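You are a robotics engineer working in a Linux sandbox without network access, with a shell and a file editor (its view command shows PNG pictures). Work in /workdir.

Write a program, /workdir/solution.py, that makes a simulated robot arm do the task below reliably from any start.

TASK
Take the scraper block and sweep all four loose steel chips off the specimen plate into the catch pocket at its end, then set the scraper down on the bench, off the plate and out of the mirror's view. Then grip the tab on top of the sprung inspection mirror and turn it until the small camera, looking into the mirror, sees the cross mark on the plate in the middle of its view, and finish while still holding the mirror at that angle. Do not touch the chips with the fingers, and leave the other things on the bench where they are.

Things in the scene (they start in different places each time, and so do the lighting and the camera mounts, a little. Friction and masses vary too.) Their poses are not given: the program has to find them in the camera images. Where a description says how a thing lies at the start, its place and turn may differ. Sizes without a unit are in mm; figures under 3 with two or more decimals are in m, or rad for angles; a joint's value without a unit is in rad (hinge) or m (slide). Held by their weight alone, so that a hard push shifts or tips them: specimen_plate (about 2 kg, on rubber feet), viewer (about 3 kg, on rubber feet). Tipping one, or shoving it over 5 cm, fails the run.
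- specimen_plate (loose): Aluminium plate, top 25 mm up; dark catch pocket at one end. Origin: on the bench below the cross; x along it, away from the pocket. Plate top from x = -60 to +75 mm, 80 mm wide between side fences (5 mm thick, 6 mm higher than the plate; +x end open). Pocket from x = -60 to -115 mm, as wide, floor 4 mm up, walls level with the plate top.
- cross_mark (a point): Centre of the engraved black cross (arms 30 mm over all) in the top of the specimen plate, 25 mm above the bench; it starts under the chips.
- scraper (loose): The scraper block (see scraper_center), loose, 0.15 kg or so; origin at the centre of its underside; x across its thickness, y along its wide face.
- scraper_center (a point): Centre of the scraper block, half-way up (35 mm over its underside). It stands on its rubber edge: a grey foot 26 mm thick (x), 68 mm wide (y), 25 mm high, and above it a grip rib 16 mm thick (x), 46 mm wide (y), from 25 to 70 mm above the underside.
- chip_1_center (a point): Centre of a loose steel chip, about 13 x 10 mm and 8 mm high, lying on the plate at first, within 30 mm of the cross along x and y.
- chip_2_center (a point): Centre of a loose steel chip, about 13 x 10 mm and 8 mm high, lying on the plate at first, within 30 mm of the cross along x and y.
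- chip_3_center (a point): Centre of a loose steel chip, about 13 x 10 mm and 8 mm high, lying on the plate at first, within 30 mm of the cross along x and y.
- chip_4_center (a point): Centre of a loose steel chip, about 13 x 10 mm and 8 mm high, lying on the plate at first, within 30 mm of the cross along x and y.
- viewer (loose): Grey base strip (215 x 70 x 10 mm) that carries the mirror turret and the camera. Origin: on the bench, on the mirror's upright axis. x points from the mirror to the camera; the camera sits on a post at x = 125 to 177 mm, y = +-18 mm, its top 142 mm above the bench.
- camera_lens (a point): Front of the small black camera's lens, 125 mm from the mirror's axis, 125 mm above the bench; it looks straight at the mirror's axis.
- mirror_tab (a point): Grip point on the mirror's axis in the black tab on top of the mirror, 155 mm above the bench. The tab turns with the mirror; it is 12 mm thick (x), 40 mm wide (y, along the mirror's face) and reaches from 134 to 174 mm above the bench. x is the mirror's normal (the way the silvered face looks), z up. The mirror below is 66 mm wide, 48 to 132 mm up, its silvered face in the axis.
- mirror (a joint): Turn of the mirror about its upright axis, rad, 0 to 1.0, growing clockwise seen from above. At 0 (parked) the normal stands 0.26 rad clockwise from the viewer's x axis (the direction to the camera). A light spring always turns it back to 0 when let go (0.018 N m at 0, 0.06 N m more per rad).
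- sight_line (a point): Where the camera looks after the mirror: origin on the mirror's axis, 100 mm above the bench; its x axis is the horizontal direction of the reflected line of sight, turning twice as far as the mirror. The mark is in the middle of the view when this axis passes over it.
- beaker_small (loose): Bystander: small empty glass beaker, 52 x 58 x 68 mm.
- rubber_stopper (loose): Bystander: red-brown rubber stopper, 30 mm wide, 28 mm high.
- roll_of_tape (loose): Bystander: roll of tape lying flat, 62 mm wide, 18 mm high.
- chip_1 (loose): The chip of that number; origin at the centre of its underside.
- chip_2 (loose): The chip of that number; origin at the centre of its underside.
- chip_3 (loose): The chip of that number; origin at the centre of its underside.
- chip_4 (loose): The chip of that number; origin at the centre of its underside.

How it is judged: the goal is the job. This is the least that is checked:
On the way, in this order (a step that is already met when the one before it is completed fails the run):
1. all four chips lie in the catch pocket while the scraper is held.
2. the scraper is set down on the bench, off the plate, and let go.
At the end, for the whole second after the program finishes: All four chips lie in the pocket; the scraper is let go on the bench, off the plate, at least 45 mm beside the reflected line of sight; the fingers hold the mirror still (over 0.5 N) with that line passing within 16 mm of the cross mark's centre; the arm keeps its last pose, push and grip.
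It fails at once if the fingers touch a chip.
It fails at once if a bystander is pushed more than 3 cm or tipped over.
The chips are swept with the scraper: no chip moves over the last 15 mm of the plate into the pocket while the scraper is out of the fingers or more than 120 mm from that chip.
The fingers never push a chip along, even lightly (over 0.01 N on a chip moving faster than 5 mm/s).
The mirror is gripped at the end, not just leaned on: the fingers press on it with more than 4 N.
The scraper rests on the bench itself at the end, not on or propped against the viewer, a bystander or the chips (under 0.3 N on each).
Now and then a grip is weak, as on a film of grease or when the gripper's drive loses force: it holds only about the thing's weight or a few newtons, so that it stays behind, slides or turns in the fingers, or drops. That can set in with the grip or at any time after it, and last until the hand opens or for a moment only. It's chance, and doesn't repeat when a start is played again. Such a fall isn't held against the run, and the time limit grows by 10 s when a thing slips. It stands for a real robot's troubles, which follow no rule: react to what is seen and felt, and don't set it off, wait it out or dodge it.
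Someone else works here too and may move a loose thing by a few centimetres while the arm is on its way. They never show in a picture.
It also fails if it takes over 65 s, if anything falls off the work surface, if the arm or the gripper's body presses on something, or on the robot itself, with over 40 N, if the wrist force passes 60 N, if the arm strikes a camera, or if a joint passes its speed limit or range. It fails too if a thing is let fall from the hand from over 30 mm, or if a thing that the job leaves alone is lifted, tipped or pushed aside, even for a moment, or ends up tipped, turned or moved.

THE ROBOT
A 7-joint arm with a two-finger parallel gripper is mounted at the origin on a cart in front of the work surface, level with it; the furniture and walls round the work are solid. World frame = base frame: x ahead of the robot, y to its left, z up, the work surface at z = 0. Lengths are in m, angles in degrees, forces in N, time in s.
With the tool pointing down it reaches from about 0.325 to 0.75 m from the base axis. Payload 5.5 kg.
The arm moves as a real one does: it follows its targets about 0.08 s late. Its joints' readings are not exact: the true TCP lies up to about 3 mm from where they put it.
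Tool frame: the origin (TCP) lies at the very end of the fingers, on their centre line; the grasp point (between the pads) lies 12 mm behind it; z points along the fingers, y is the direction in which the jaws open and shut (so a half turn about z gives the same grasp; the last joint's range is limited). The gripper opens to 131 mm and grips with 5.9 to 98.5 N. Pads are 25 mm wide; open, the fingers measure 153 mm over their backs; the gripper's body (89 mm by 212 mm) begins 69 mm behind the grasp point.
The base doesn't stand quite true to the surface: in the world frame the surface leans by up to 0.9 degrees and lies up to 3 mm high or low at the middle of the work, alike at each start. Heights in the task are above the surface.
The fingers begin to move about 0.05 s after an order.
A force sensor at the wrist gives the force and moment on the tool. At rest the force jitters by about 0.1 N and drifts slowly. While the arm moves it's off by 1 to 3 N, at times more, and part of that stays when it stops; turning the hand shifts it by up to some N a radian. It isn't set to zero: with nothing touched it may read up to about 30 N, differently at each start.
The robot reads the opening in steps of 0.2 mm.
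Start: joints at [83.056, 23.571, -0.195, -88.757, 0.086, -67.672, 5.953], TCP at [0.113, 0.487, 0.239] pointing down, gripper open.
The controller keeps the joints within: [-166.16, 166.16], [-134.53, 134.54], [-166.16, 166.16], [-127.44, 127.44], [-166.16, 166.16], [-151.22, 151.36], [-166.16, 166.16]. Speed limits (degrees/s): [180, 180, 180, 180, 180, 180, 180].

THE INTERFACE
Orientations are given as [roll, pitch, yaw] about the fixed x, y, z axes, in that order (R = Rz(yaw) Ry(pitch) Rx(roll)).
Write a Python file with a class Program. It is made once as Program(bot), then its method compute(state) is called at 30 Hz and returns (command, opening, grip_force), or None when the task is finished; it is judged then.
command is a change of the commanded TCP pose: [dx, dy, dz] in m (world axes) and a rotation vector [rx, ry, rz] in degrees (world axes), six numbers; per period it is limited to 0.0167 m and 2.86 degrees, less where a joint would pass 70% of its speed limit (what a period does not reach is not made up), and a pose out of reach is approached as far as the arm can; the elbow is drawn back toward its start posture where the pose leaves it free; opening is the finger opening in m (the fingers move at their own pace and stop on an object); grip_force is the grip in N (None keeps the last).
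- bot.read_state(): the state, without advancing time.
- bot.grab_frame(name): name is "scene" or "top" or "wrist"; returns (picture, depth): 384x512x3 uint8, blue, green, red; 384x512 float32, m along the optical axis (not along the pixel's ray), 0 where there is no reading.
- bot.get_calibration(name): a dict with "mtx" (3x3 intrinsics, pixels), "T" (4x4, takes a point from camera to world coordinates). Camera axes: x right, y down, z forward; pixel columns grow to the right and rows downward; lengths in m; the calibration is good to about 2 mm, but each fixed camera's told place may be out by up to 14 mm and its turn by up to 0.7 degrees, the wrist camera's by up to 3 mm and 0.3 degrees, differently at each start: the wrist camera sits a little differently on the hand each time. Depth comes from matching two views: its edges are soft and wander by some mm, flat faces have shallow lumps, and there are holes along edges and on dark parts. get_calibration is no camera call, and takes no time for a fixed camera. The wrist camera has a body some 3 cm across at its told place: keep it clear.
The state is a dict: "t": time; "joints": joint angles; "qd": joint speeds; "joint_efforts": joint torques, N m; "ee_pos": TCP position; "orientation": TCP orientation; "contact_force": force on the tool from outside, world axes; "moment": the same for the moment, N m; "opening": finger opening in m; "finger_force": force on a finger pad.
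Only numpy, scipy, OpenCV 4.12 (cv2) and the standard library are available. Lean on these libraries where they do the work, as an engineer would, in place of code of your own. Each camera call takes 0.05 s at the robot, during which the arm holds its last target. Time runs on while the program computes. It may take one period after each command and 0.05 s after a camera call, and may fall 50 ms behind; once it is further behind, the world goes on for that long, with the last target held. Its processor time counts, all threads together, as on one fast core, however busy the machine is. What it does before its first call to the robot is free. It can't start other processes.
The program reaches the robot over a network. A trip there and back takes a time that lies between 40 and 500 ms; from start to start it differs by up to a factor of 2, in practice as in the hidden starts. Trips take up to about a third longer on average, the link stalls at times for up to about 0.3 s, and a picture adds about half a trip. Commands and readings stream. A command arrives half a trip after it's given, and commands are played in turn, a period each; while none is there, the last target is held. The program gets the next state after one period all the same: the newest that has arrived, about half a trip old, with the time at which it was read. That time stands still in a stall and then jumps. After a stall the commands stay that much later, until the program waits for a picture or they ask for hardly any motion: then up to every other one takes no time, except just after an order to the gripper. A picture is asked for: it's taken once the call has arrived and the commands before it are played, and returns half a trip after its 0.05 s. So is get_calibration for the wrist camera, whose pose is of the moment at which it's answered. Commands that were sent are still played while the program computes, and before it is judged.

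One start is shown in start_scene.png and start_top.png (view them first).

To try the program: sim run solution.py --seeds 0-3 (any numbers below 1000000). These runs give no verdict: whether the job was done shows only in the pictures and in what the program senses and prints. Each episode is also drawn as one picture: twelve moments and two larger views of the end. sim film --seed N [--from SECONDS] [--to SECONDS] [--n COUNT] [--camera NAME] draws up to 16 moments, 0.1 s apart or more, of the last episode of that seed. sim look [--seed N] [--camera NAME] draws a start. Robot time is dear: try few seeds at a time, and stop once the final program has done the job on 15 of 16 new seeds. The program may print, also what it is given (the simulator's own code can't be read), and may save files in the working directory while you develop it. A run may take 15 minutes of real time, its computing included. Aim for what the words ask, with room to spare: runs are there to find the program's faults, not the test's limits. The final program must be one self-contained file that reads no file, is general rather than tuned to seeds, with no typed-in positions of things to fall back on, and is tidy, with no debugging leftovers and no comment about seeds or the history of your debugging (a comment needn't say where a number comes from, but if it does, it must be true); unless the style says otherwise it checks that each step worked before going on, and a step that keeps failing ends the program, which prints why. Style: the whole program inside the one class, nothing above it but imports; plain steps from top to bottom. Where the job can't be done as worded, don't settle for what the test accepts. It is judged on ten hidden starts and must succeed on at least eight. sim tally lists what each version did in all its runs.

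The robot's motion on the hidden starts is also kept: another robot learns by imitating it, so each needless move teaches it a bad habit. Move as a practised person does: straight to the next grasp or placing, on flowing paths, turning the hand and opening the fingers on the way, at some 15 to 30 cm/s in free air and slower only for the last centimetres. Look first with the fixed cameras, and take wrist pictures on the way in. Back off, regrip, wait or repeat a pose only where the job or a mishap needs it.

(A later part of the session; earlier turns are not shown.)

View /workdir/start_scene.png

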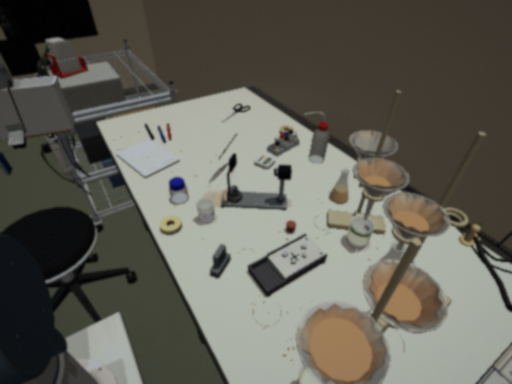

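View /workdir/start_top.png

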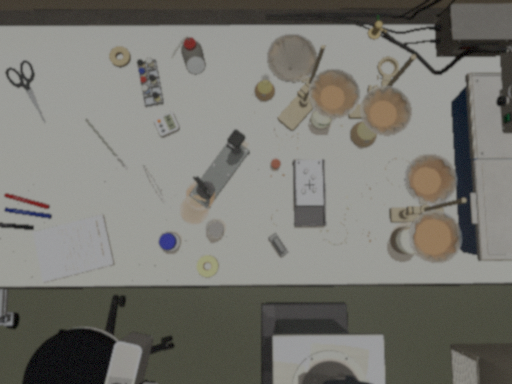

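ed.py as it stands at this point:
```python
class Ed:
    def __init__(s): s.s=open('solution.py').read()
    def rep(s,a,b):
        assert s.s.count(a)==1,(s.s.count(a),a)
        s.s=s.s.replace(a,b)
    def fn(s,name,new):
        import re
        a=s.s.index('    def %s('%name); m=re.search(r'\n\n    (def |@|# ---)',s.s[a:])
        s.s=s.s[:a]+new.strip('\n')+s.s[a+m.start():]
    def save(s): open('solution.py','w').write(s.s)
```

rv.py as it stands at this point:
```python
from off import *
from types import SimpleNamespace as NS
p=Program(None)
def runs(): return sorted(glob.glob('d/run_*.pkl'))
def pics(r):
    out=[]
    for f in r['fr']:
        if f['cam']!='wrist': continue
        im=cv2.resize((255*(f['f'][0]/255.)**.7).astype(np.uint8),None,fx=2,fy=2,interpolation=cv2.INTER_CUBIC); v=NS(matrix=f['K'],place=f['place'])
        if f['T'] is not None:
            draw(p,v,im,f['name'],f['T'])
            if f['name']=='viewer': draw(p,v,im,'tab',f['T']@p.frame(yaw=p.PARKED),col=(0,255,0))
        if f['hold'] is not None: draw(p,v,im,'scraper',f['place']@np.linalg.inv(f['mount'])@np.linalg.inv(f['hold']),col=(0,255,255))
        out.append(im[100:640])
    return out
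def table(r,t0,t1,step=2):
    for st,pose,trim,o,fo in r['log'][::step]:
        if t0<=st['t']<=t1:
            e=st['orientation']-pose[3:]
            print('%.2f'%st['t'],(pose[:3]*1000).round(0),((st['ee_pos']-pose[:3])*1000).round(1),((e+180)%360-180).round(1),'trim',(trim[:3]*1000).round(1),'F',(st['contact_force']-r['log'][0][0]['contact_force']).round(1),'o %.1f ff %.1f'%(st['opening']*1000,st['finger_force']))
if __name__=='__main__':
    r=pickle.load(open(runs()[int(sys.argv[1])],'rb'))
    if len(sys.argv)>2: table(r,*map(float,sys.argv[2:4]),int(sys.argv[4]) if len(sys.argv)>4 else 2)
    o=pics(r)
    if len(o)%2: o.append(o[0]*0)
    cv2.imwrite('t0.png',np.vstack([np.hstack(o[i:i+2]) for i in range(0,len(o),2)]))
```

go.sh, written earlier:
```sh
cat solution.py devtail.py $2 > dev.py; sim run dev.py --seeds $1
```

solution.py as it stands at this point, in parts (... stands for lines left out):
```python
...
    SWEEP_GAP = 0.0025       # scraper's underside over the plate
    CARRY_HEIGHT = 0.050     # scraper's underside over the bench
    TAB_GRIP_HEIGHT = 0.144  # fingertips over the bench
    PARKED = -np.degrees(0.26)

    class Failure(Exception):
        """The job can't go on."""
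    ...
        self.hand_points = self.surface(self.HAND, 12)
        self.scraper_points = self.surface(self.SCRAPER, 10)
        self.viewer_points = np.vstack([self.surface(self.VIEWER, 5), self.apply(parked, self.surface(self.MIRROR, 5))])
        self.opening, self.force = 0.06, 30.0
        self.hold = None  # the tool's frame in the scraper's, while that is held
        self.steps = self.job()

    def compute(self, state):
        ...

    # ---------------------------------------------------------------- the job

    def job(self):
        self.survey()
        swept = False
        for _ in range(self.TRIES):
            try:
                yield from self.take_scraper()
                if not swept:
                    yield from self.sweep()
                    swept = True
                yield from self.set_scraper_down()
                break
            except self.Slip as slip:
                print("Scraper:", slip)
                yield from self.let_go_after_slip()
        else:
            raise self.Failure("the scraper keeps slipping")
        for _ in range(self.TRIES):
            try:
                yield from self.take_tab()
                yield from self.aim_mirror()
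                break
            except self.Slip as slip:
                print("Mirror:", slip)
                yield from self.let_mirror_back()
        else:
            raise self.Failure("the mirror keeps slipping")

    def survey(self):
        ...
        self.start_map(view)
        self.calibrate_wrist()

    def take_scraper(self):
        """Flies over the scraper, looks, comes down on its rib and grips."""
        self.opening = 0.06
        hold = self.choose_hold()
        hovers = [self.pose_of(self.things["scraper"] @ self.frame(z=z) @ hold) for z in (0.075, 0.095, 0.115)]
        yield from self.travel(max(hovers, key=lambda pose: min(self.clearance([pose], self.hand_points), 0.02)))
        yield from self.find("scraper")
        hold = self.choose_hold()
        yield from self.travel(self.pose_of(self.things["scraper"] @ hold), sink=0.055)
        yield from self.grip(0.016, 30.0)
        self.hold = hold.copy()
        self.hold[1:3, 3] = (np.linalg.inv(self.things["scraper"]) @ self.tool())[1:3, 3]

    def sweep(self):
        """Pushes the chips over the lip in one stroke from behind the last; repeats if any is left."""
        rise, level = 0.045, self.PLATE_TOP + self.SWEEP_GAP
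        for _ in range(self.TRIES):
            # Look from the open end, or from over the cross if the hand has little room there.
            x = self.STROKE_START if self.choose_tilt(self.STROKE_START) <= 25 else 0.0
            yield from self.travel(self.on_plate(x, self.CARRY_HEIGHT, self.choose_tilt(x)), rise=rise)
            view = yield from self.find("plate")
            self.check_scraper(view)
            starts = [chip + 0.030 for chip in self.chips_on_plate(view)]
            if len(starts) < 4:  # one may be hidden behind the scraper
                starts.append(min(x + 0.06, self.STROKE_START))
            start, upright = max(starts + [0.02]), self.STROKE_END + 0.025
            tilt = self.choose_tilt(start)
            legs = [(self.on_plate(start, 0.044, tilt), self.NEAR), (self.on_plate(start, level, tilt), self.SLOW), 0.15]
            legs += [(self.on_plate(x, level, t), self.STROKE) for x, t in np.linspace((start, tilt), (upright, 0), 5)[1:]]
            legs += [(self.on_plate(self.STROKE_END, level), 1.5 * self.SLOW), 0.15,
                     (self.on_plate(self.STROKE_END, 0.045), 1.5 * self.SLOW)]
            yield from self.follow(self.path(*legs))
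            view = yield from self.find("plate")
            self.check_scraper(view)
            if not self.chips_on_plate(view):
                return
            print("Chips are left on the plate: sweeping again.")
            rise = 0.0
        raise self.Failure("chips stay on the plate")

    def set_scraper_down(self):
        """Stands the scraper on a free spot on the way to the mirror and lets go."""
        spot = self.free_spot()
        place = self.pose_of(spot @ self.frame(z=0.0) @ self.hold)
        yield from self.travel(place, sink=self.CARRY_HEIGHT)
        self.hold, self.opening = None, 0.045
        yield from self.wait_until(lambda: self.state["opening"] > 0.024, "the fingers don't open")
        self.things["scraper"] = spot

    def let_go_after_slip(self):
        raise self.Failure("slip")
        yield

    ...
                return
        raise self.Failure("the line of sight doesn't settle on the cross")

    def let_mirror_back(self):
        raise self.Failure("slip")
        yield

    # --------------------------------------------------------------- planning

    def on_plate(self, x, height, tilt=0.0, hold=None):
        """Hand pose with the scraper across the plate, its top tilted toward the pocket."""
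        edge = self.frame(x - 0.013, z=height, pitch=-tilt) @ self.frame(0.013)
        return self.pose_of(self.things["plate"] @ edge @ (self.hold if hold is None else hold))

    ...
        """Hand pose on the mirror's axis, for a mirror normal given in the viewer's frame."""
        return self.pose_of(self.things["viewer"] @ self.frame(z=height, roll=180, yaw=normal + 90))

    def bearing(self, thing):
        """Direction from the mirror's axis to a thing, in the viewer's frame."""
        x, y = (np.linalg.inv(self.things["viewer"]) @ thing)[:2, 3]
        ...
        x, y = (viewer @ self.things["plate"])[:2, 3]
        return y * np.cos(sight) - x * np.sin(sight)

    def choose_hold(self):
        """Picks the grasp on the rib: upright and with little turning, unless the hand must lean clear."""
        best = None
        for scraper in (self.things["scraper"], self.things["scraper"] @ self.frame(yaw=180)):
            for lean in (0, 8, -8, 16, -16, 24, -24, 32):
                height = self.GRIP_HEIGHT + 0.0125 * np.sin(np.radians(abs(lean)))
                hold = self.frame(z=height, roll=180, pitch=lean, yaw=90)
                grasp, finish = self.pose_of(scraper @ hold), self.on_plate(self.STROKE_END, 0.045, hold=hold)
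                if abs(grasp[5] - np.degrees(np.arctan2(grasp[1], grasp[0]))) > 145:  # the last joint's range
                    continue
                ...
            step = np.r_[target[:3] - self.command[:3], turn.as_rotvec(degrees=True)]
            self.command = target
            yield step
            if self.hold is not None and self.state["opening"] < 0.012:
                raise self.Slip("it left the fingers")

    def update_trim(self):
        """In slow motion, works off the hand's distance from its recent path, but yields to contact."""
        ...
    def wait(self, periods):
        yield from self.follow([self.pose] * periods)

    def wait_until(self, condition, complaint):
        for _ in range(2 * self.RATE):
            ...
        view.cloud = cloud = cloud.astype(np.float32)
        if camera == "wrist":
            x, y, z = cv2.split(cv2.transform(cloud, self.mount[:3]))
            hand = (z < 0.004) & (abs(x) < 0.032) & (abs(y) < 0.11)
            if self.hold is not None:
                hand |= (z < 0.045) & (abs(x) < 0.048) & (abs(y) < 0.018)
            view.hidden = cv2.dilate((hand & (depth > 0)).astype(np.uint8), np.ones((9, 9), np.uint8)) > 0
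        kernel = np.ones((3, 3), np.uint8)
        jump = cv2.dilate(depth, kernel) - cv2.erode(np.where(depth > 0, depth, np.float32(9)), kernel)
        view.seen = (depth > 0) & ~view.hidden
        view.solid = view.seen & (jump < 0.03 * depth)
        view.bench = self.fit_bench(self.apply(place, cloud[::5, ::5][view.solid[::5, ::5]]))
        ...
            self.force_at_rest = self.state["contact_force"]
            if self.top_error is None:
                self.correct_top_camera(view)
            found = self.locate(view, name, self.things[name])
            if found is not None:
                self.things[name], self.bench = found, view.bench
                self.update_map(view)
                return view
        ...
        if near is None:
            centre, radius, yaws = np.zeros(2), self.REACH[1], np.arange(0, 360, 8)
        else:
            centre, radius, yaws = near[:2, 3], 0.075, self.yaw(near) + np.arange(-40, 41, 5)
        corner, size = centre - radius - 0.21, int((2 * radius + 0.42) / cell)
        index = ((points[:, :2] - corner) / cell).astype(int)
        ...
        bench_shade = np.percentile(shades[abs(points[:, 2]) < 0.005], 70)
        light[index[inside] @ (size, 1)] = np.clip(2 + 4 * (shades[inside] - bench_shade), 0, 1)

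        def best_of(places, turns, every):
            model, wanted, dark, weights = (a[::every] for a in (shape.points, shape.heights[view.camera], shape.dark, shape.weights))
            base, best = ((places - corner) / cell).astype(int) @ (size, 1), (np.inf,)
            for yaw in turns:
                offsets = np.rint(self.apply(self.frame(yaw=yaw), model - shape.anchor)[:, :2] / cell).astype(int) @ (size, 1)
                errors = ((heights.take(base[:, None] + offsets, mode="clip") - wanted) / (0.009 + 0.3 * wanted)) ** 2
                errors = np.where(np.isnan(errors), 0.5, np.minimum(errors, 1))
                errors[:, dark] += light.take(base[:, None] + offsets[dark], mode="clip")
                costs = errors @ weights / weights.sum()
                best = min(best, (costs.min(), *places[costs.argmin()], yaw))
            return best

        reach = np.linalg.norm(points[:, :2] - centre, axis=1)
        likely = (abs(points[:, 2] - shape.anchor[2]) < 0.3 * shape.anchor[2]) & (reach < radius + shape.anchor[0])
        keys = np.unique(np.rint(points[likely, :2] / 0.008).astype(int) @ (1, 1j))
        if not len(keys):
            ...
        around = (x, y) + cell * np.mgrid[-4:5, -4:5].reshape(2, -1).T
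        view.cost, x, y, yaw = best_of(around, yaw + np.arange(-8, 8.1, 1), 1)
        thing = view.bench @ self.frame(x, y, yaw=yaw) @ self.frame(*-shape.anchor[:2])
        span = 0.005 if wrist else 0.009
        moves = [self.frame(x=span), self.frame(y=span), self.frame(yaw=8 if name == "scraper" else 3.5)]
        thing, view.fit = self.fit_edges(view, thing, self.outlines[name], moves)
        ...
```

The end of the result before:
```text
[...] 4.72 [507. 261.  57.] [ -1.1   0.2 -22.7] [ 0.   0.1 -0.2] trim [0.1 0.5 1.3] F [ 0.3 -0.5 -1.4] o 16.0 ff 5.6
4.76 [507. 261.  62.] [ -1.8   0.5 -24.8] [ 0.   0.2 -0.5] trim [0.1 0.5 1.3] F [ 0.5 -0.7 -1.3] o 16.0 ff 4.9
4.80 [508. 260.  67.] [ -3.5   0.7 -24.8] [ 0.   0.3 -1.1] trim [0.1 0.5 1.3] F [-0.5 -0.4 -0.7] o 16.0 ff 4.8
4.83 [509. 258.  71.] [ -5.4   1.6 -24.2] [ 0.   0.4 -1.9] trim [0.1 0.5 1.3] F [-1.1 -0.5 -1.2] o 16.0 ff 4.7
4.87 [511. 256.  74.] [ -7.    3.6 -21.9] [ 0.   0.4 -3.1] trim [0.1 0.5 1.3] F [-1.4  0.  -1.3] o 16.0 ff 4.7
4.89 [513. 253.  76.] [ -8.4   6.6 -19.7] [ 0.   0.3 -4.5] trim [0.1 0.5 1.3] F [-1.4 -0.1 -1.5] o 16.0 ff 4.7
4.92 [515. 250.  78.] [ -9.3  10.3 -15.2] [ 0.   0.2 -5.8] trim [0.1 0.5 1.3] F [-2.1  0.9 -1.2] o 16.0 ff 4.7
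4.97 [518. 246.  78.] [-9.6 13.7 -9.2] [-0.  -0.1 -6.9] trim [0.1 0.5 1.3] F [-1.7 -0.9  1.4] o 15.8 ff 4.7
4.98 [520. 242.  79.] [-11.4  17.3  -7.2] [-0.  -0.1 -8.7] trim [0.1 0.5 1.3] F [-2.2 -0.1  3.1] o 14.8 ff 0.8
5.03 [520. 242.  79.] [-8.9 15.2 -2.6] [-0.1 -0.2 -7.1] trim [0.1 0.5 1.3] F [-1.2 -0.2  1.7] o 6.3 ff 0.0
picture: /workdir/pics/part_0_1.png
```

View /workdir/pics/part_0_1.png

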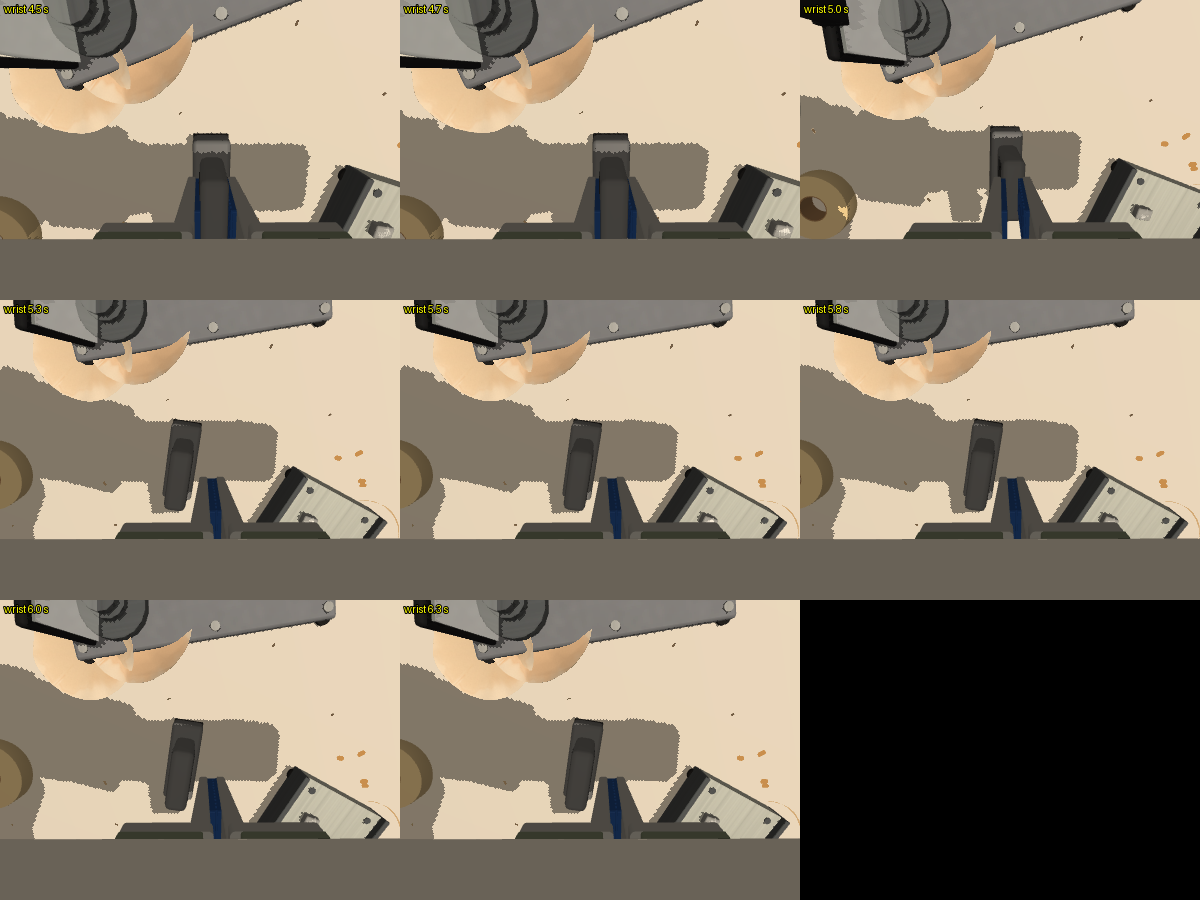

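```bash
cd /workdir; python3 - <<'E'
from ed import Ed
e=Ed()
e.fn('job','''
    def job(self):
        self.survey()
        for _ in range(self.TRIES):
            try:
                yield from self.take_scraper()
                yield from self.sweep()
                yield from self.set_scraper_down()
                break
            except self.Slip as slip:
                print("Scraper: %s; taking it again." % slip)
                yield from self.rest_scraper()
        else:
            raise self.Failure("the scraper keeps slipping")
        yield from self.reach_tab()
        for _ in range(self.TRIES):
            try:
                yield from self.grip(self.TAB_THICKNESS)
                yield from self.aim_mirror()
                break
            except self.Slip as slip:
                print("Mirror: %s; taking it again." % slip)
                yield from self.let_mirror_back()
        else:
            raise self.Failure("the mirror keeps slipping")
''')
e.rep('''        self.opening, self.force = 0.06, 30.0
        self.hold = None  # the tool's frame in the scraper's, while that is held
''','''        self.opening, self.force = 0.06, self.GRIP_FORCE
        self.gripped = None  # thickness of what the fingers should be holding
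        self.hold = None     # the tool's frame in the scraper's, while the rib is between the fingers
        self.swept = False
''')
e.rep("    PARKED = -np","    RIB_THICKNESS, TAB_THICKNESS = 0.016, 0.012\n    GRIP_FORCE = 15.0        # light enough for the scraper to slide before a contact gets hard\n    PARKED = -np")
e.fn('take_scraper','''
    def take_scraper(self):
        """Flies over the scraper, looks, comes down on its rib and grips; after a slip it may be there already."""
        if self.hold is None:
            self.opening = 0.06
            hold = self.choose_hold()
            hovers = [self.pose_of(self.things["scraper"] @ self.frame(z=z) @ hold) for z in (0.075, 0.095, 0.115)]
            yield from self.travel(max(hovers, key=lambda pose: min(self.clearance([pose], self.hand_points), 0.02)))
            yield from self.find("scraper")
            hold = self.choose_hold()
            yield from self.travel(self.pose_of(self.things["scraper"] @ hold), sink=0.055)
        else:
            hold = self.hold_at(self.pose_of(self.hold)[4])
            yield from self.find("scraper")
            yield from self.follow(self.path((self.pose_of(self.things["scraper"] @ hold), self.SLOW)))
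        self.hold = hold
        yield from self.grip(self.RIB_THICKNESS)
        self.hold[1:3, 3] = (np.linalg.inv(self.things["scraper"]) @ self.tool())[1:3, 3]
''')
e.rep('''                height = self.GRIP_HEIGHT + 0.0125 * np.sin(np.radians(abs(lean)))
                hold = self.frame(z=height, roll=180, pitch=lean, yaw=90)
''','''                hold = self.hold_at(lean)
''')
e.rep('''    def choose_hold(self):''','''    def hold_at(self, lean):
        """The tool's frame in the scraper's, the hand leaning along the rib."""
        return self.frame(z=self.GRIP_HEIGHT + 0.0125 * np.sin(np.radians(abs(lean))), roll=180, pitch=lean, yaw=90)

    def choose_hold(self):''')
e.rep('''        rise, level = 0.045, self.PLATE_TOP + self.SWEEP_GAP
        for _ in range(self.TRIES):
''','''        level = self.PLATE_TOP + self.SWEEP_GAP
        for _ in range(self.TRIES):
            if self.swept:
                return
''')
e.rep("self.choose_tilt(x)), rise=rise)","self.choose_tilt(x)), rise=self.lift_needed())")
e.rep('''            self.check_scraper(view)
            if not self.chips_on_plate(view):
                return
            print("Chips are left on the plate: sweeping again.")
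            rise = 0.0
        raise self.Failure("chips stay on the plate")
''','''            self.swept = not self.chips_on_plate(view)
            self.check_scraper(view)
        if not self.swept:
            raise self.Failure("chips stay on the plate")
''')
e.fn('set_scraper_down','''
    def set_scraper_down(self):
        """Stands the scraper on a free spot on the way to the mirror, lets go and sees that it stands."""
        spot = self.free_spot(toward=self.things["viewer"][:2, 3])
        yield from self.travel(self.pose_of(spot @ self.hold), rise=self.lift_needed(), sink=self.CARRY_HEIGHT)
        yield from self.release(0.045)
        self.things["scraper"], self.hold = spot, None
        yield from self.find("scraper")
        if np.linalg.norm((self.things["scraper"] - spot)[:3, 3]) > 0.012:
            raise self.Slip("it doesn't stand where it was put")
''')
e.fn('let_go_after_slip','''
    def rest_scraper(self):
        """After a slip: stands the scraper on the nearest support and opens the hand, or gets clear if it is gone."""
        self.gripped = None
        if self.hold is not None:
            self.things["scraper"] = self.tool() @ np.linalg.inv(self.hold)
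            yield from self.wait(4)
        if self.rib_between_fingers():
            x, y, z = (np.linalg.inv(self.things["plate"]) @ self.things["scraper"])[:3, 3]
            if abs(y) < 0.005 and self.PLATE_LIP < x < 0.11 and (z < 0.04 or x < -0.045):  # between the fences, off the chips
                rests = np.append(np.arange(min(x, 0.06), self.STROKE_END, -0.01), self.STROKE_END)
                rest = self.things["plate"] @ self.frame(min(rests, key=self.choose_tilt), z=self.PLATE_TOP)
            else:
                rest = self.free_spot()
            place = self.pose_of(rest @ self.hold)
            if np.linalg.norm((place - self.pose)[:2]) > 0.012 and z > 0.04:
                yield from self.travel(np.r_[place[:2], self.pose[2], place[3:]])
        if self.rib_between_fingers():
            self.things["scraper"], self.force = rest, 6.0  # so that the rib can slide back up
            yield from self.follow(self.path((place, 1.5 * self.SLOW)))
            yield from self.release(0.045)
        else:
            self.hold = None
            x, y, _ = (np.linalg.inv(self.bench) @ self.things["scraper"])[:3, 3]
            self.things["scraper"] = self.bench @ self.frame(x, y, self.PLATE_TOP, yaw=self.yaw(self.things["scraper"]))
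            yield from self.follow(self.path((self.raised(self.pose, 0.04), self.NEAR)))
''')
e.fn('take_tab','''
    def reach_tab(self):
        """Flies over the mirror, looks, and comes down with the fingers either side of the tab."""
        yield from self.travel(self.on_tab(self.PARKED, 0.21), rise=0.045)
        view = yield from self.find("viewer")
        self.centre_on_tab(view)
        self.follow_plate_from_top()
        self.opening = 0.034
        yield from self.travel(self.on_tab(self.TAB_TAKE), sink=0.044)
''')
e.rep("    PARKED = -np.degrees(0.26)\n","    PARKED = -np.degrees(0.26)  # the mirror's normal in the viewer's frame\n    TAB_TAKE = PARKED - 1.5     # a little off the mirror's stop\n")
e.fn('let_mirror_back','''
    def let_mirror_back(self):
        """After a slip: eases the mirror back to its stop, opens the hand and finds the tab again."""
        self.gripped = None
        yield from self.follow(self.path((self.on_tab(self.TAB_TAKE), 2 * self.SLOW)))
        yield from self.release(0.034)
        yield from self.find("viewer")
        yield from self.follow(self.path((self.on_tab(self.TAB_TAKE), self.SLOW)))
''')
e.rep('''    def bearing(self''','''    def lift_needed(self):
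        """How far the held scraper is below its carrying height."""
        underside = np.linalg.inv(self.bench) @ self.matrix(self.pose) @ np.linalg.inv(self.hold)
        return max(0.0, self.CARRY_HEIGHT - underside[2, 3])

    def bearing(self''')
e.fn('free_spot','''
    def free_spot(self, toward=None):
        """The nearest clear place for the scraper; to stay there, it is beside the line of sight and on the way `toward`."""
        grid = self.pose[:2] + 0.012 * np.mgrid[-20:21, -20:21].reshape(2, -1).T
        reach = np.linalg.norm(grid, axis=1)
        grid = grid[(reach > self.REACH[0] + 0.02) & (reach < self.REACH[1] - 0.05)]
        grid = grid[self.free_bench[self.cells(grid)] > (0.04 if toward is None else 0.055)]
        detour = np.linalg.norm(grid - self.pose[:2], axis=1)
        if toward is not None:
            mirror, cross = self.things["viewer"][:2, 3], self.things["plate"][:2, 3]
            beside = abs((grid - mirror) @ ((cross - mirror)[::-1] * (1, -1))) / np.linalg.norm(cross - mirror) > 0.105
            grid, detour = grid[beside], (detour + 0.7 * np.linalg.norm(grid - toward, axis=1))[beside]
        yaw = self.yaw(self.matrix(self.pose) @ np.linalg.inv(self.hold))
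        for x, y in grid[np.argsort(detour)]:
            spot = self.bench @ self.frame(x, y, yaw=yaw)
            if self.clearance([self.pose_of(spot @ self.hold)], self.hand_points) >= (0.01 if toward is None else 0.025):
                return spot
        raise self.Failure("there is no free place for the scraper")
''')
e.rep('''            if self.hold is not None and self.state["opening"] < 0.012:
                raise self.Slip("it left the fingers")
''','''            self.check_grip()
''')
e.fn('wait_until','''
    def release(self, opening):
        """Opens the fingers until they are clear of what they held."""
        self.gripped, self.opening, self.force = None, opening, self.GRIP_FORCE
        for _ in range(2 * self.RATE):
            yield from self.wait(1)
            if self.state["opening"] > 0.022:
                return
        raise self.Failure("the fingers don't open")
''')
e.fn('grip','''
    def grip(self, thickness):
        """Closes the fingers until they sit firm and flat on something of that thickness."""
        self.opening = 0.0
        for _ in range(self.RATE):
            yield from self.wait(1)
            if self.holds(thickness, 0.8):
                self.gripped, self.doubts = thickness, 0
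                return
        raise self.Slip("the grip didn't take")

    def holds(self, thickness, share):
        return abs(self.state["opening"] - thickness) < 0.0015 and self.state["finger_force"] > share * self.force

    def check_grip(self):
        if self.gripped is not None:
            self.doubts = 0 if self.holds(self.gripped, 0.6) else self.doubts + 1
            if self.doubts >= 2:
                raise self.Slip("the grip has gone weak")

    def rib_between_fingers(self):
        return self.hold is not None and 0.014 < self.state["opening"] < 0.024
''')
e.rep('''            hand = (z < 0.004) & (abs(x) < 0.032) & (abs(y) < 0.11)
            if self.hold is not None:
                hand |= (z < 0.045) & (abs(x) < 0.048) & (abs(y) < 0.018)
''','''            hand = (z < 0.004) & (abs(x) < 0.032) & (abs(y) < 0.11)
            if self.gripped == self.RIB_THICKNESS:
                x_held, y_held, z_held = cv2.split(cv2.transform(cloud, (self.hold @ self.mount)[:3]))
                hand |= (abs(x_held) < 0.018) & (abs(y_held) < 0.04) & (z_held > -0.005)
            else:
                hand &= (abs(y) > self.state["opening"] / 2 - 0.003) | (z < -0.06)
''')
e.rep('''            found = self.locate(view, name, self.things[name])
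            if found is not None:
                self.things[name], self.bench''','''            found = self.locate(view, name, self.things[name])
            if found is not None:
                self.things[name], self.bench''')
e.rep('''self.yaw(near) + np.arange(-40, 41, 5)''','''self.yaw(near) + np.arange(-42, 43, 6)''')
e.rep("def best_of(places, turns, every):","def best_of(places, turns, every, floor):")
e.rep('''mode="clip") - wanted) /''','''mode="clip") - floor - wanted) /''')
e.rep("best = min(best, (costs.min(), *places[costs.argmin()], yaw))","best = min(best, (costs.min(), *places[costs.argmin()], yaw, floor))")
a=e.s.index("        likely = (abs(points"); b=e.s.index("        span = 0.005 if wrist")
e.s=e.s[:a]+'''        matches = []
        for floor in (0.0, self.PLATE_TOP) if wrist and name == "scraper" else (0.0,):
            likely = (abs(points[:, 2] - floor - shape.anchor[2]) < 0.3 * shape.anchor[2]) & (reach < radius + shape.anchor[0])
            keys = np.unique(np.rint(points[likely, :2] / 0.008).astype(int) @ (1, 1j))
            if len(keys):
                _, x, y, yaw, _ = best_of(0.008 * np.c_[keys.real, keys.imag], yaws, 3, floor)
                around = (x, y) + cell * np.mgrid[-4:5, -4:5].reshape(2, -1).T
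                matches.append(best_of(around, yaw + np.arange(-8, 9), 1, floor))
        if not matches:
            return None
        view.cost, x, y, yaw, floor = min(matches)
        on_top = (np.linalg.norm(points[:, :2] - (x, y), axis=1) < 0.006) & (points[:, 2] > floor + 0.05)
        if floor and on_top.any():  # it may stand on a chip or a fence
            floor = np.median(points[on_top, 2]) - shape.anchor[2]
        thing = view.bench @ self.frame(x, y, floor, yaw=yaw) @ self.frame(*-shape.anchor[:2])
'''+e.s[b:]
e.save()
E
sh go.sh 1; python3 rv.py -1 4 30 4
```

View /workdir/t0.png

```text
seed 1: ran (17.77 s, 0.54 s of it while the program computed)
  peaks (forces smoothed over 0.04 s; joint_speed as a share of its limit): {'wrist_N': 18.99, 'joint_speed': 0.43}
  printed:
      top shift [  5.  -19.9   8.5]
    2.9 wrist scraper c0.18 f0.62 ('d', array([ 3.6,  5.1, -0. ]), np.float64(1.9)) err [0.6 2.4 0.6] mv [-0.2  0.8 -0.6] pose [181.    0.4  34. ]
    6.5 wrist plate c0.21 f0.67 ('d', array([9.2, 1.1, 0.1]), np.float64(2.1)) err [0.7 0.7 1. ] mv [-0.1 -0.2 -0.4] pose [180.6  -0.3 105.8]
      rib [1060.    -0.8   70.2] hold [ 0.  -0.8 31.3]
      chips [-20.0, 42.0, -42.0, 20.0]
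    9.8 wrist plate c0.19 f0.58 ('d', array([ 0.3,  0.1, -0.2]), np.float64(-0.0)) err [0.9 0.3 0.6] mv [0.3 0.1 0.5] pose [180.4  -0.1 108. ]
      chips []
      rib [1061.    -1.3   70.4] hold [ 0.  -0.8 31.3]
    11.6 wrist scraper c0.19 f0.67 ('d', array([ 0.1, -2.2,  0.1]), np.float64(0.0)) err [-1.7 -0.3 -0.6] mv [-0.5 -0.1 -0.2] pose [180.4  -0.1 108. ]
    13.7 wrist viewer c0.27 f0.67 ('d', array([4. , 5.3, 0.4]), np.float64(0.3)) err [ 0.3  0.2 -1.5] mv [ 1.4 -0.5 -0.5] pose [180.5   0.4  40.7]
      tab [1.3 0.8]
    13.8 top plate c0.15 f0.50 ('d', array([-0.1,  0.6,  0.4]), np.float64(0.1)) err [ 0.5 -0.1 -1.7] mv [ 1.4 -0.5 -0.5] pose [180.5   0.4  40.7]
    Done: chips in the pocket, scraper on the bench, mirror held on the cross.
    miss mm 2.3 open 0.01188 ff 15.0 t 16.375
seed 1 drawn, picture: /workdir/pics/film_16_1.png
1 run
4.12 [507. 262.  34.] [ 0.2  0.1 -0. ] [-0.  -0.1 -0. ] trim [-0.3  0.   0.2] F [-0.7  0.   0.1] o 60.1 ff 0.0
4.25 [507. 262.  34.] [-0.1 -0.1 -0.8] [-0.  0. -0.] trim [-0.4  0.   0.3] F [-0.8 -0.4 -0.3] o 52.0 ff 0.0
4.38 [507. 262.  34.] [-0.6 -0.4 -1.5] [ 0.   0.1 -0. ] trim [-0.2  0.1  0.7] F [-0.8  0.2  0.2] o 23.1 ff 0.0
4.50 [507. 262.  35.] [-0.6 -0.6 -3.6] [-0.   0.2 -0. ] trim [-0.   0.3  1. ] F [-1.4 -0.2  4.4] o 16.0 ff 15.0
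4.65 [507. 262.  47.] [ -0.9  -0.4 -15.2] [ 0.   0.2 -0. ] trim [0.2 0.5 1.4] F [-1.  -1.  -2.6] o 16.0 ff 15.0
4.78 [508. 261.  68.] [ -3.2   0.2 -25.5] [ 0.   0.3 -0.7] trim [0.3 0.5 1.5] F [-0.8 -0.9 -3. ] o 16.0 ff 15.0
4.91 [514. 252.  80.] [ -8.    8.4 -16.8] [-0.   0.1 -5.1] trim [0.3 0.5 1.5] F [-1.4 -0.2 -1.8] o 16.0 ff 15.0
5.03 [525. 237.  82.] [-12.4  21.1  -1.2] [ -0.1  -0.3 -10.3] trim [0.3 0.5 1.5] F [-1.8  0.2  0.6] o 16.0 ff 15.0
5.18 [537. 220.  81.] [-11.2  22.3   3.9] [ -0.2  -0.4 -11. ] trim [0.3 0.5 1.5] F [-0.3  0.1  0.1] o 16.0 ff 15.0
5.31 [549. 202.  81.] [-11.1  22.3   3.8] [ -0.3  -0.3 -11.9] trim [0.3 0.5 1.5] F [-1.4 -0.4 -1.7] o 16.0 ff 15.0
5.44 [561. 185.  81.] [-11.2  21.7   3.6] [ -0.3  -0.2 -11.9] trim [0.3 0.5 1.5] F [ 0.9  0.3 -2.3] o 16.0 ff 15.0
5.58 [573. 168.  81.] [-13.2  20.6   2.6] [ -0.2  -0.1 -11.9] trim [0.3 0.5 1.5] F [ 2.2  0.7 -1.9] o 16.0 ff 15.0
5.71 [584. 152.  81.] [-13.   18.8   3.4] [ -0.2  -0.  -11.1] trim [0.3 0.5 1.5] F [-1.  -0.2 -4.5] o 16.0 ff 15.0
5.85 [591. 142.  81.] [-6.7 11.9  6.4] [-0.5 -0.  -7.6] trim [0.3 0.5 1.5] F [ 0.5  0.2 -1.5] o 16.0 ff 15.0
5.97 [594. 138.  81.] [-1.3  3.7  6.6] [-0.5  0.  -3.8] trim [0.3 0.5 1.5] F [-0.9 -0.5 -2.1] o 16.0 ff 15.0
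6.11 [594. 137.  81.] [ 1.9 -1.2  6.3] [-0.4  0.  -1. ] trim [0.1 0.7 1.2] F [ 0.6  0.9 -1.7] o 16.0 ff 15.0
6.66 [594. 137.  80.] [1.3 0.8 1.6] [ 0.1 -0.2 -0.2] trim [-0.3  0.6  0.8] F [ 0.4  0.6 -1.7] o 16.0 ff 15.0
6.79 [591. 137.  76.] [3.  0.2 5.2] [ 0.2 -0.2 -1.1] trim [-0.3  0.4  0.6] F [-0.1  0.4 -2. ] o 16.0 ff 15.0
6.92 [589. 137.  70.] [5.4 0.8 9. ] [-0.1 -0.1 -1. ] trim [-0.6  0.3  0.4] F [ 0.2  1.2 -1. ] o 16.0 ff 15.0
7.07 [589. 137.  64.] [0.4 0.8 6.8] [ 0.1 -0.1 -0.2] trim [-0.8  0.   0.5] F [ 0.7  0.2 -1.8] o 16.0 ff 15.0
7.20 [589. 137.  60.] [-0.   0.2  5.1] [ 0.1 -0.  -0.1] trim [-0.8 -0.1  0.5] F [-0.   0.9 -2.1] o 16.0 ff 15.0
7.33 [587. 137.  59.] [1.5 0.5 1.9] [ 0.1 -0.  -0.1] trim [-0.7 -0.1  0.5] F [ 0.2  0.1 -1.6] o 16.0 ff 15.0
7.46 [579. 134.  59.] [ 7.8  2.5 -0.4] [ 0.1 -0.  -0.1] trim [-0.7 -0.1  0.5] F [ 1.   0.6 -0.7] o 16.0 ff 15.0
7.60 [568. 131.  59.] [14.6  4.9 -2.3] [-0.2 -0.  -0. ] trim [-0.6 -0.1  1.2] F [ 3.   2.4 17. ] o 16.0 ff 15.0
7.72 [557. 127.  59.] [14.2  4.9 -2.4] [ 0.1 -0.  -0. ] trim [-0.7 -0.1  1.8] F [ 0.3  2.4 24.2] o 16.2 ff 15.1
7.87 [545. 123.  59.] [10.5  3.6 -2.2] [ 0.4 -0.  -0. ] trim [-0.7 -0.2  2.4] F [-0.7  0.6 -2.9] o 16.0 ff 15.0
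8.00 [534. 120.  59.] [11.9  3.8  0.2] [ 0.1  0.  -0. ] trim [-0.7 -0.2  2.6] F [ 0.5  1.3 -0.8] o 16.0 ff 14.9
8.13 [523. 116.  59.] [12.5  3.9  1.8] [-0.1  0.  -0. ] trim [-0.7 -0.2  2.2] F [ 1.2  0.9 -1.5] o 16.0 ff 14.9
8.26 [511. 112.  59.] [13.4  4.3  1.8] [-0.1  0.  -0. ] trim [-0.7 -0.1  1.5] F [ 0.2  0.6 -1.7] o 16.0 ff 15.0
8.40 [500. 109.  59.] [12.4  4.   1.1] [-0.1  0.  -0. ] trim [-0.7 -0.1  1.1] F [ 1.4  0.6 -1.1] o 16.0 ff 14.9
8.53 [490. 105.  59.] [10.8  3.5  0.7] [-0.1  0.  -0. ] trim [-0.7 -0.1  0.8] F [-0.   0.9 -1.7] o 16.0 ff 14.9
8.67 [483. 103.  60.] [8.9 2.8 0.5] [-0.  0. -0.] trim [-0.7 -0.1  0.6] F [-0.1  1.1 -2.1] o 16.0 ff 14.9
8.79 [475. 101.  60.] [8.6 2.8 0.2] [-0.  0. -0.] trim [-0.7 -0.1  0.5] F [ 1.3  0.8 -2. ] o 16.0 ff 15.0
8.93 [471.  99.  60.] [ 5.1  1.7 -0.2] [-0. -0. -0.] trim [-0.7 -0.1  0.4] F [-0.4  0.8 -2.6] o 16.0 ff 15.0
9.07 [470.  99.  63.] [ 0.8  0.2 -2.9] [ 0.  0. -0.] trim [-0.7 -0.1  0.4] F [ 0.4  0.6 -1.9] o 16.0 ff 15.0
9.18 [470.  99.  69.] [ 0.2  0.1 -8.1] [-0.1 -0.   0. ] trim [-0.7 -0.1  0.4] F [ 1.2  0.7 -1.7] o 16.0 ff 15.0
9.32 [470.  99.  75.] [-3.3 -1.  -9. ] [ 0.3 -0.  -0. ] trim [-0.1  0.1  0.4] F [-0.9  0.4 -2.1] o 16.0 ff 15.0
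9.45 [470.  99.  77.] [-0.4 -0.3 -3.3] [-0.  0.  0.] trim [0.3 0.3 0.4] F [ 0.4  1.2 -1.3] o 16.0 ff 15.0
9.59 [470.  99.  77.] [ 0.8  0.1 -0.2] [-0.1  0.   0. ] trim [0.1 0.2 0.4] F [ 0.7  0.9 -1.2] o 16.0 ff 15.0
9.96 [466. 103.  79.] [ 5.2 -4.  -1.4] [-0.1  0.   0. ] trim [-0.2  0.2  0.2] F [ 0.5  0.7 -1.5] o 16.0 ff 15.0
10.10 [449. 120.  82.] [ 20.1 -18.3  -3.3] [-0.1  0.  -0. ] trim [-0.3  0.1  0.1] F [ 3.3 -0.4 -2.2] o 16.0 ff 15.0
10.23 [424. 145.  82.] [ 29.  -29.1  -1.8] [ 0.2  0.  -0.2] trim [-0.3  0.1  0.1] F [ 1.7 -0.8  0.7] o 16.0 ff 15.0
10.36 [401. 168.  81.] [ 30.1 -28.6   1. ] [ 0.1 -0.   0. ] trim [-0.3  0.1  0.1] F [ 2.4  0.1 -0.4] o 16.0 ff 15.0
10.50 [388. 180.  73.] [ 16.4 -13.8   8.9] [ 0.1 -0.   0.3] trim [-0.3  0.1  0.1] F [ 1.2  0.9 -1.9] o 16.0 ff 15.0
10.63 [387. 182.  58.] [ 4.   1.  18.8] [-0.2 -0.1  0.5] trim [-0.3  0.1  0.1] F [-0.7  1.2 -2.6] o 16.0 ff 15.0
10.77 [387. 182.  45.] [ 2.5  2.9 18.6] [-0.4 -0.1  0.2] trim [-0.7 -0.4  0.1] F [-0.6  1.5 -2.1] o 16.0 ff 15.0
10.90 [387. 182.  37.] [-0.2  0.6  9.3] [ 0.1  0.  -0.1] trim [-1.  -0.8  0.1] F [ 0.5  1.5 -1.4] o 16.0 ff 15.0
11.03 [387. 182.  34.] [-0.8 -0.7  4.1] [ 0.2  0.  -0.1] trim [-0.8 -0.6  0.1] F [-0.2  0.4 -1.8] o 16.0 ff 15.0
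11.16 [387. 182.  33.] [ 0.1 -1.3  1.2] [ 0.1  0.  -0.2] trim [-0.7 -0.3  0.1] F [ 0.7  0.6 -2.4] o 16.0 ff 15.0
11.30 [387. 182.  32.] [ 0.5 -1.6  0. ] [ 0.   0.  -0.2] trim [-0.8  0.2  0.1] F [ 0.6 -0.4  2. ] o 16.0 ff 15.0
11.43 [387. 182.  32.] [-0.5 -1.  -0.3] [ 0.  0. -0.] trim [-0.8  0.6  0.4] F [ 0.6  0.4 -0.7] o 22.4 ff 0.0
11.79 [387. 182.  36.] [-0.8  0.3 -4. ] [ 0.  -0.   0.1] trim [-0.4  0.6  0.5] F [ 0.8  0.6 -0.2] o 45.0 ff 0.0
11.93 [387. 182.  51.] [ -1.7  -0.7 -17.9] [0.3 0.1 0.1] trim [-0.1  0.6  0.6] F [ 1.3  0.6 -0.2] o 45.0 ff 0.0
12.05 [391. 187.  73.] [ -6.4  -6.3 -28.6] [0.5 0.1 1.7] trim [-0.1  0.6  0.6] F [ 2.   0.5 -0.9] o 45.0 ff 0.0
12.18 [405. 204.  92.] [-16.7 -20.3 -24.9] [0.2 0.1 6.3] trim [-0.1  0.6  0.6] F [-0.4  0.3  1.3] o 45.0 ff 0.0
12.32 [424. 229. 108.] [-24.2 -30.1 -20.4] [ 0.1 -0.   9.5] trim [-0.1  0.6  0.6] F [ 0.4 -1.3 -2.1] o 45.0 ff 0.0
12.46 [445. 254. 125.] [-22.5 -28.1 -16.1] [-0.3 -0.3  9.8] trim [-0.1  0.6  0.6] F [0.4 1.1 1. ] o 45.0 ff 0.0
12.58 [465. 279. 141.] [-24.7 -29.7 -17.8] [-0.2 -0.2 10.4] trim [-0.1  0.6  0.6] F [ 1.2  1.2 -0.1] o 45.0 ff 0.0
12.72 [485. 304. 157.] [-25.  -29.8 -18.1] [-0.1 -0.2 10.4] trim [-0.1  0.6  0.6] F [-1.4 -2.   3. ] o 45.0 ff 0.0
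12.86 [505. 329. 174.] [-23.5 -30.2 -16.8] [-0.1 -0.2  9.5] trim [-0.1  0.6  0.6] F [ 0.  -0.1 -0.9] o 45.0 ff 0.0
12.99 [525. 353. 190.] [-23.3 -30.9 -16.6] [-0.  -0.2  9.3] trim [-0.1  0.6  0.6] F [ 1.5 -2.4  0.8] o 45.0 ff 0.0
13.12 [541. 373. 203.] [-21.9 -25.1 -14.6] [-0.  -0.1  8.4] trim [-0.1  0.6  0.6] F [-0.6  2.6  1.7] o 45.0 ff 0.0
13.25 [549. 382. 209.] [-12.7 -11.7  -7.5] [ 0.  -0.1  4.8] trim [-0.1  0.6  0.6] F [2.  2.3 1.2] o 45.0 ff 0.0
13.38 [550. 384. 210.] [-4.9 -1.9 -2.5] [0.  0.  1.6] trim [-0.1  0.6  0.6] F [-0.2  1.2 -0.4] o 45.0 ff 0.0
13.53 [550. 384. 210.] [-2.   0.8 -0.2] [-0.   0.1  0.4] trim [0.3 0.2 0.5] F [-0.6  0.  -0.2] o 45.0 ff 0.0
14.01 [551. 386. 206.] [-0.3 -0.9  3.9] [-0.   0.   0.2] trim [0.1 0.2 0.8] F [-0.4 -0.4 -0.2] o 44.7 ff 0.0
14.13 [554. 388. 189.] [-2.  -3.2 18.8] [-0.1 -0.1  0.6] trim [-0.1  0.1  0.7] F [-0.5 -0.3  0.8] o 35.0 ff 0.0
14.27 [555. 390. 171.] [ 0.5 -0.7 28.1] [-0.  -0.6  0.4] trim [-0.1  0.1  0.7] F [-0.6 -0.8  3.2] o 34.0 ff 0.0
14.40 [555. 390. 158.] [-0.3  0.  17.4] [ 0.  -0.1  0.1] trim [-0.1  0.1  0.7] F [-0.7  0.3  0. ] o 34.0 ff 0.0
14.53 [555. 390. 150.] [-0.  -0.1 10.4] [-0.  0.  0.] trim [-0.   0.2  0.7] F [-1.   0.5 -0.7] o 34.0 ff 0.0
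14.67 [555. 390. 146.] [ 0.2 -0.1  5.4] [-0. -0.  0.] trim [-0.1  0.2  0.7] F [-0.3 -0.2  0. ] o 34.0 ff 0.0
14.80 [555. 390. 145.] [0.3 0.1 2.1] [-0.  -0.1  0. ] trim [-0.2  0.2  0.7] F [-0.3 -0.2 -0.1] o 34.0 ff 0.0
14.94 [555. 390. 145.] [ 0.1  0.  -0.2] [-0.  0.  0.] trim [-0.3  0.2  0.7] F [-1.1 -0.3 -0.2] o 34.0 ff 0.0
15.06 [555. 390. 145.] [-0.3 -0.3 -1.7] [0.  0.1 0. ] trim [-0.2  0.2  1.1] F [-0.4  0.1  0.2] o 28.9 ff 0.0
15.21 [555. 390. 145.] [ 0.7 -2.1 -2.5] [-0.1  0.2  0. ] trim [-0.3  0.6  1.9] F [ 0.8 -2.1  0.2] o 11.9 ff 15.0
15.34 [555. 390. 145.] [ 0.6 -2.1 -2.4] [-0.1  0.2  1.1] trim [0.4 0.7 1.6] F [  6.4  -4.2 -12.7] o 11.9 ff 15.0
15.47 [555. 390. 145.] [ 0.6 -2.  -2.4] [-0.   0.1  3. ] trim [0.9 0.8 0.9] F [ 4.1 -4.5 -9.2] o 11.9 ff 15.0
15.53 [555. 390. 145.] [ 0.7 -2.  -2.5] [0.  0.1 5.1] trim [1.1 0.8 0.6] F [ 2.7 -4.  -8. ] o 11.9 ff 15.0
15.74 [555. 390. 145.] [ 0.7 -1.9 -2.5] [-0.   0.1  4.6] trim [1.1 0.5 0.2] F [ 1.  -4.7 -7.1] o 11.9 ff 15.0
15.87 [555. 390. 145.] [ 0.8 -1.8 -2.5] [-0.   0.1  4.8] trim [ 1.   0.2 -0. ] F [-1.2 -6.  -5.2] o 11.9 ff 15.0
16.00 [555. 390. 145.] [ 0.8 -1.9 -2.5] [0.1 0.  3.1] trim [ 0.4  0.1 -0. ] F [-3.2 -4.6 -4.3] o 11.9 ff 15.0
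16.14 [555. 390. 145.] [ 0.9 -1.8 -2.6] [ 0.1 -0.   0.9] trim [-0.2  0.4  0.6] F [-4.6 -4.   3.4] o 11.9 ff 15.0
16.27 [555. 390. 145.] [ 0.8 -1.9 -2.5] [ 0.  -0.2  0. ] trim [-0.4  0.6  1.2] F [ 0.4 -4.3 -4.7] o 11.9 ff 15.0
```

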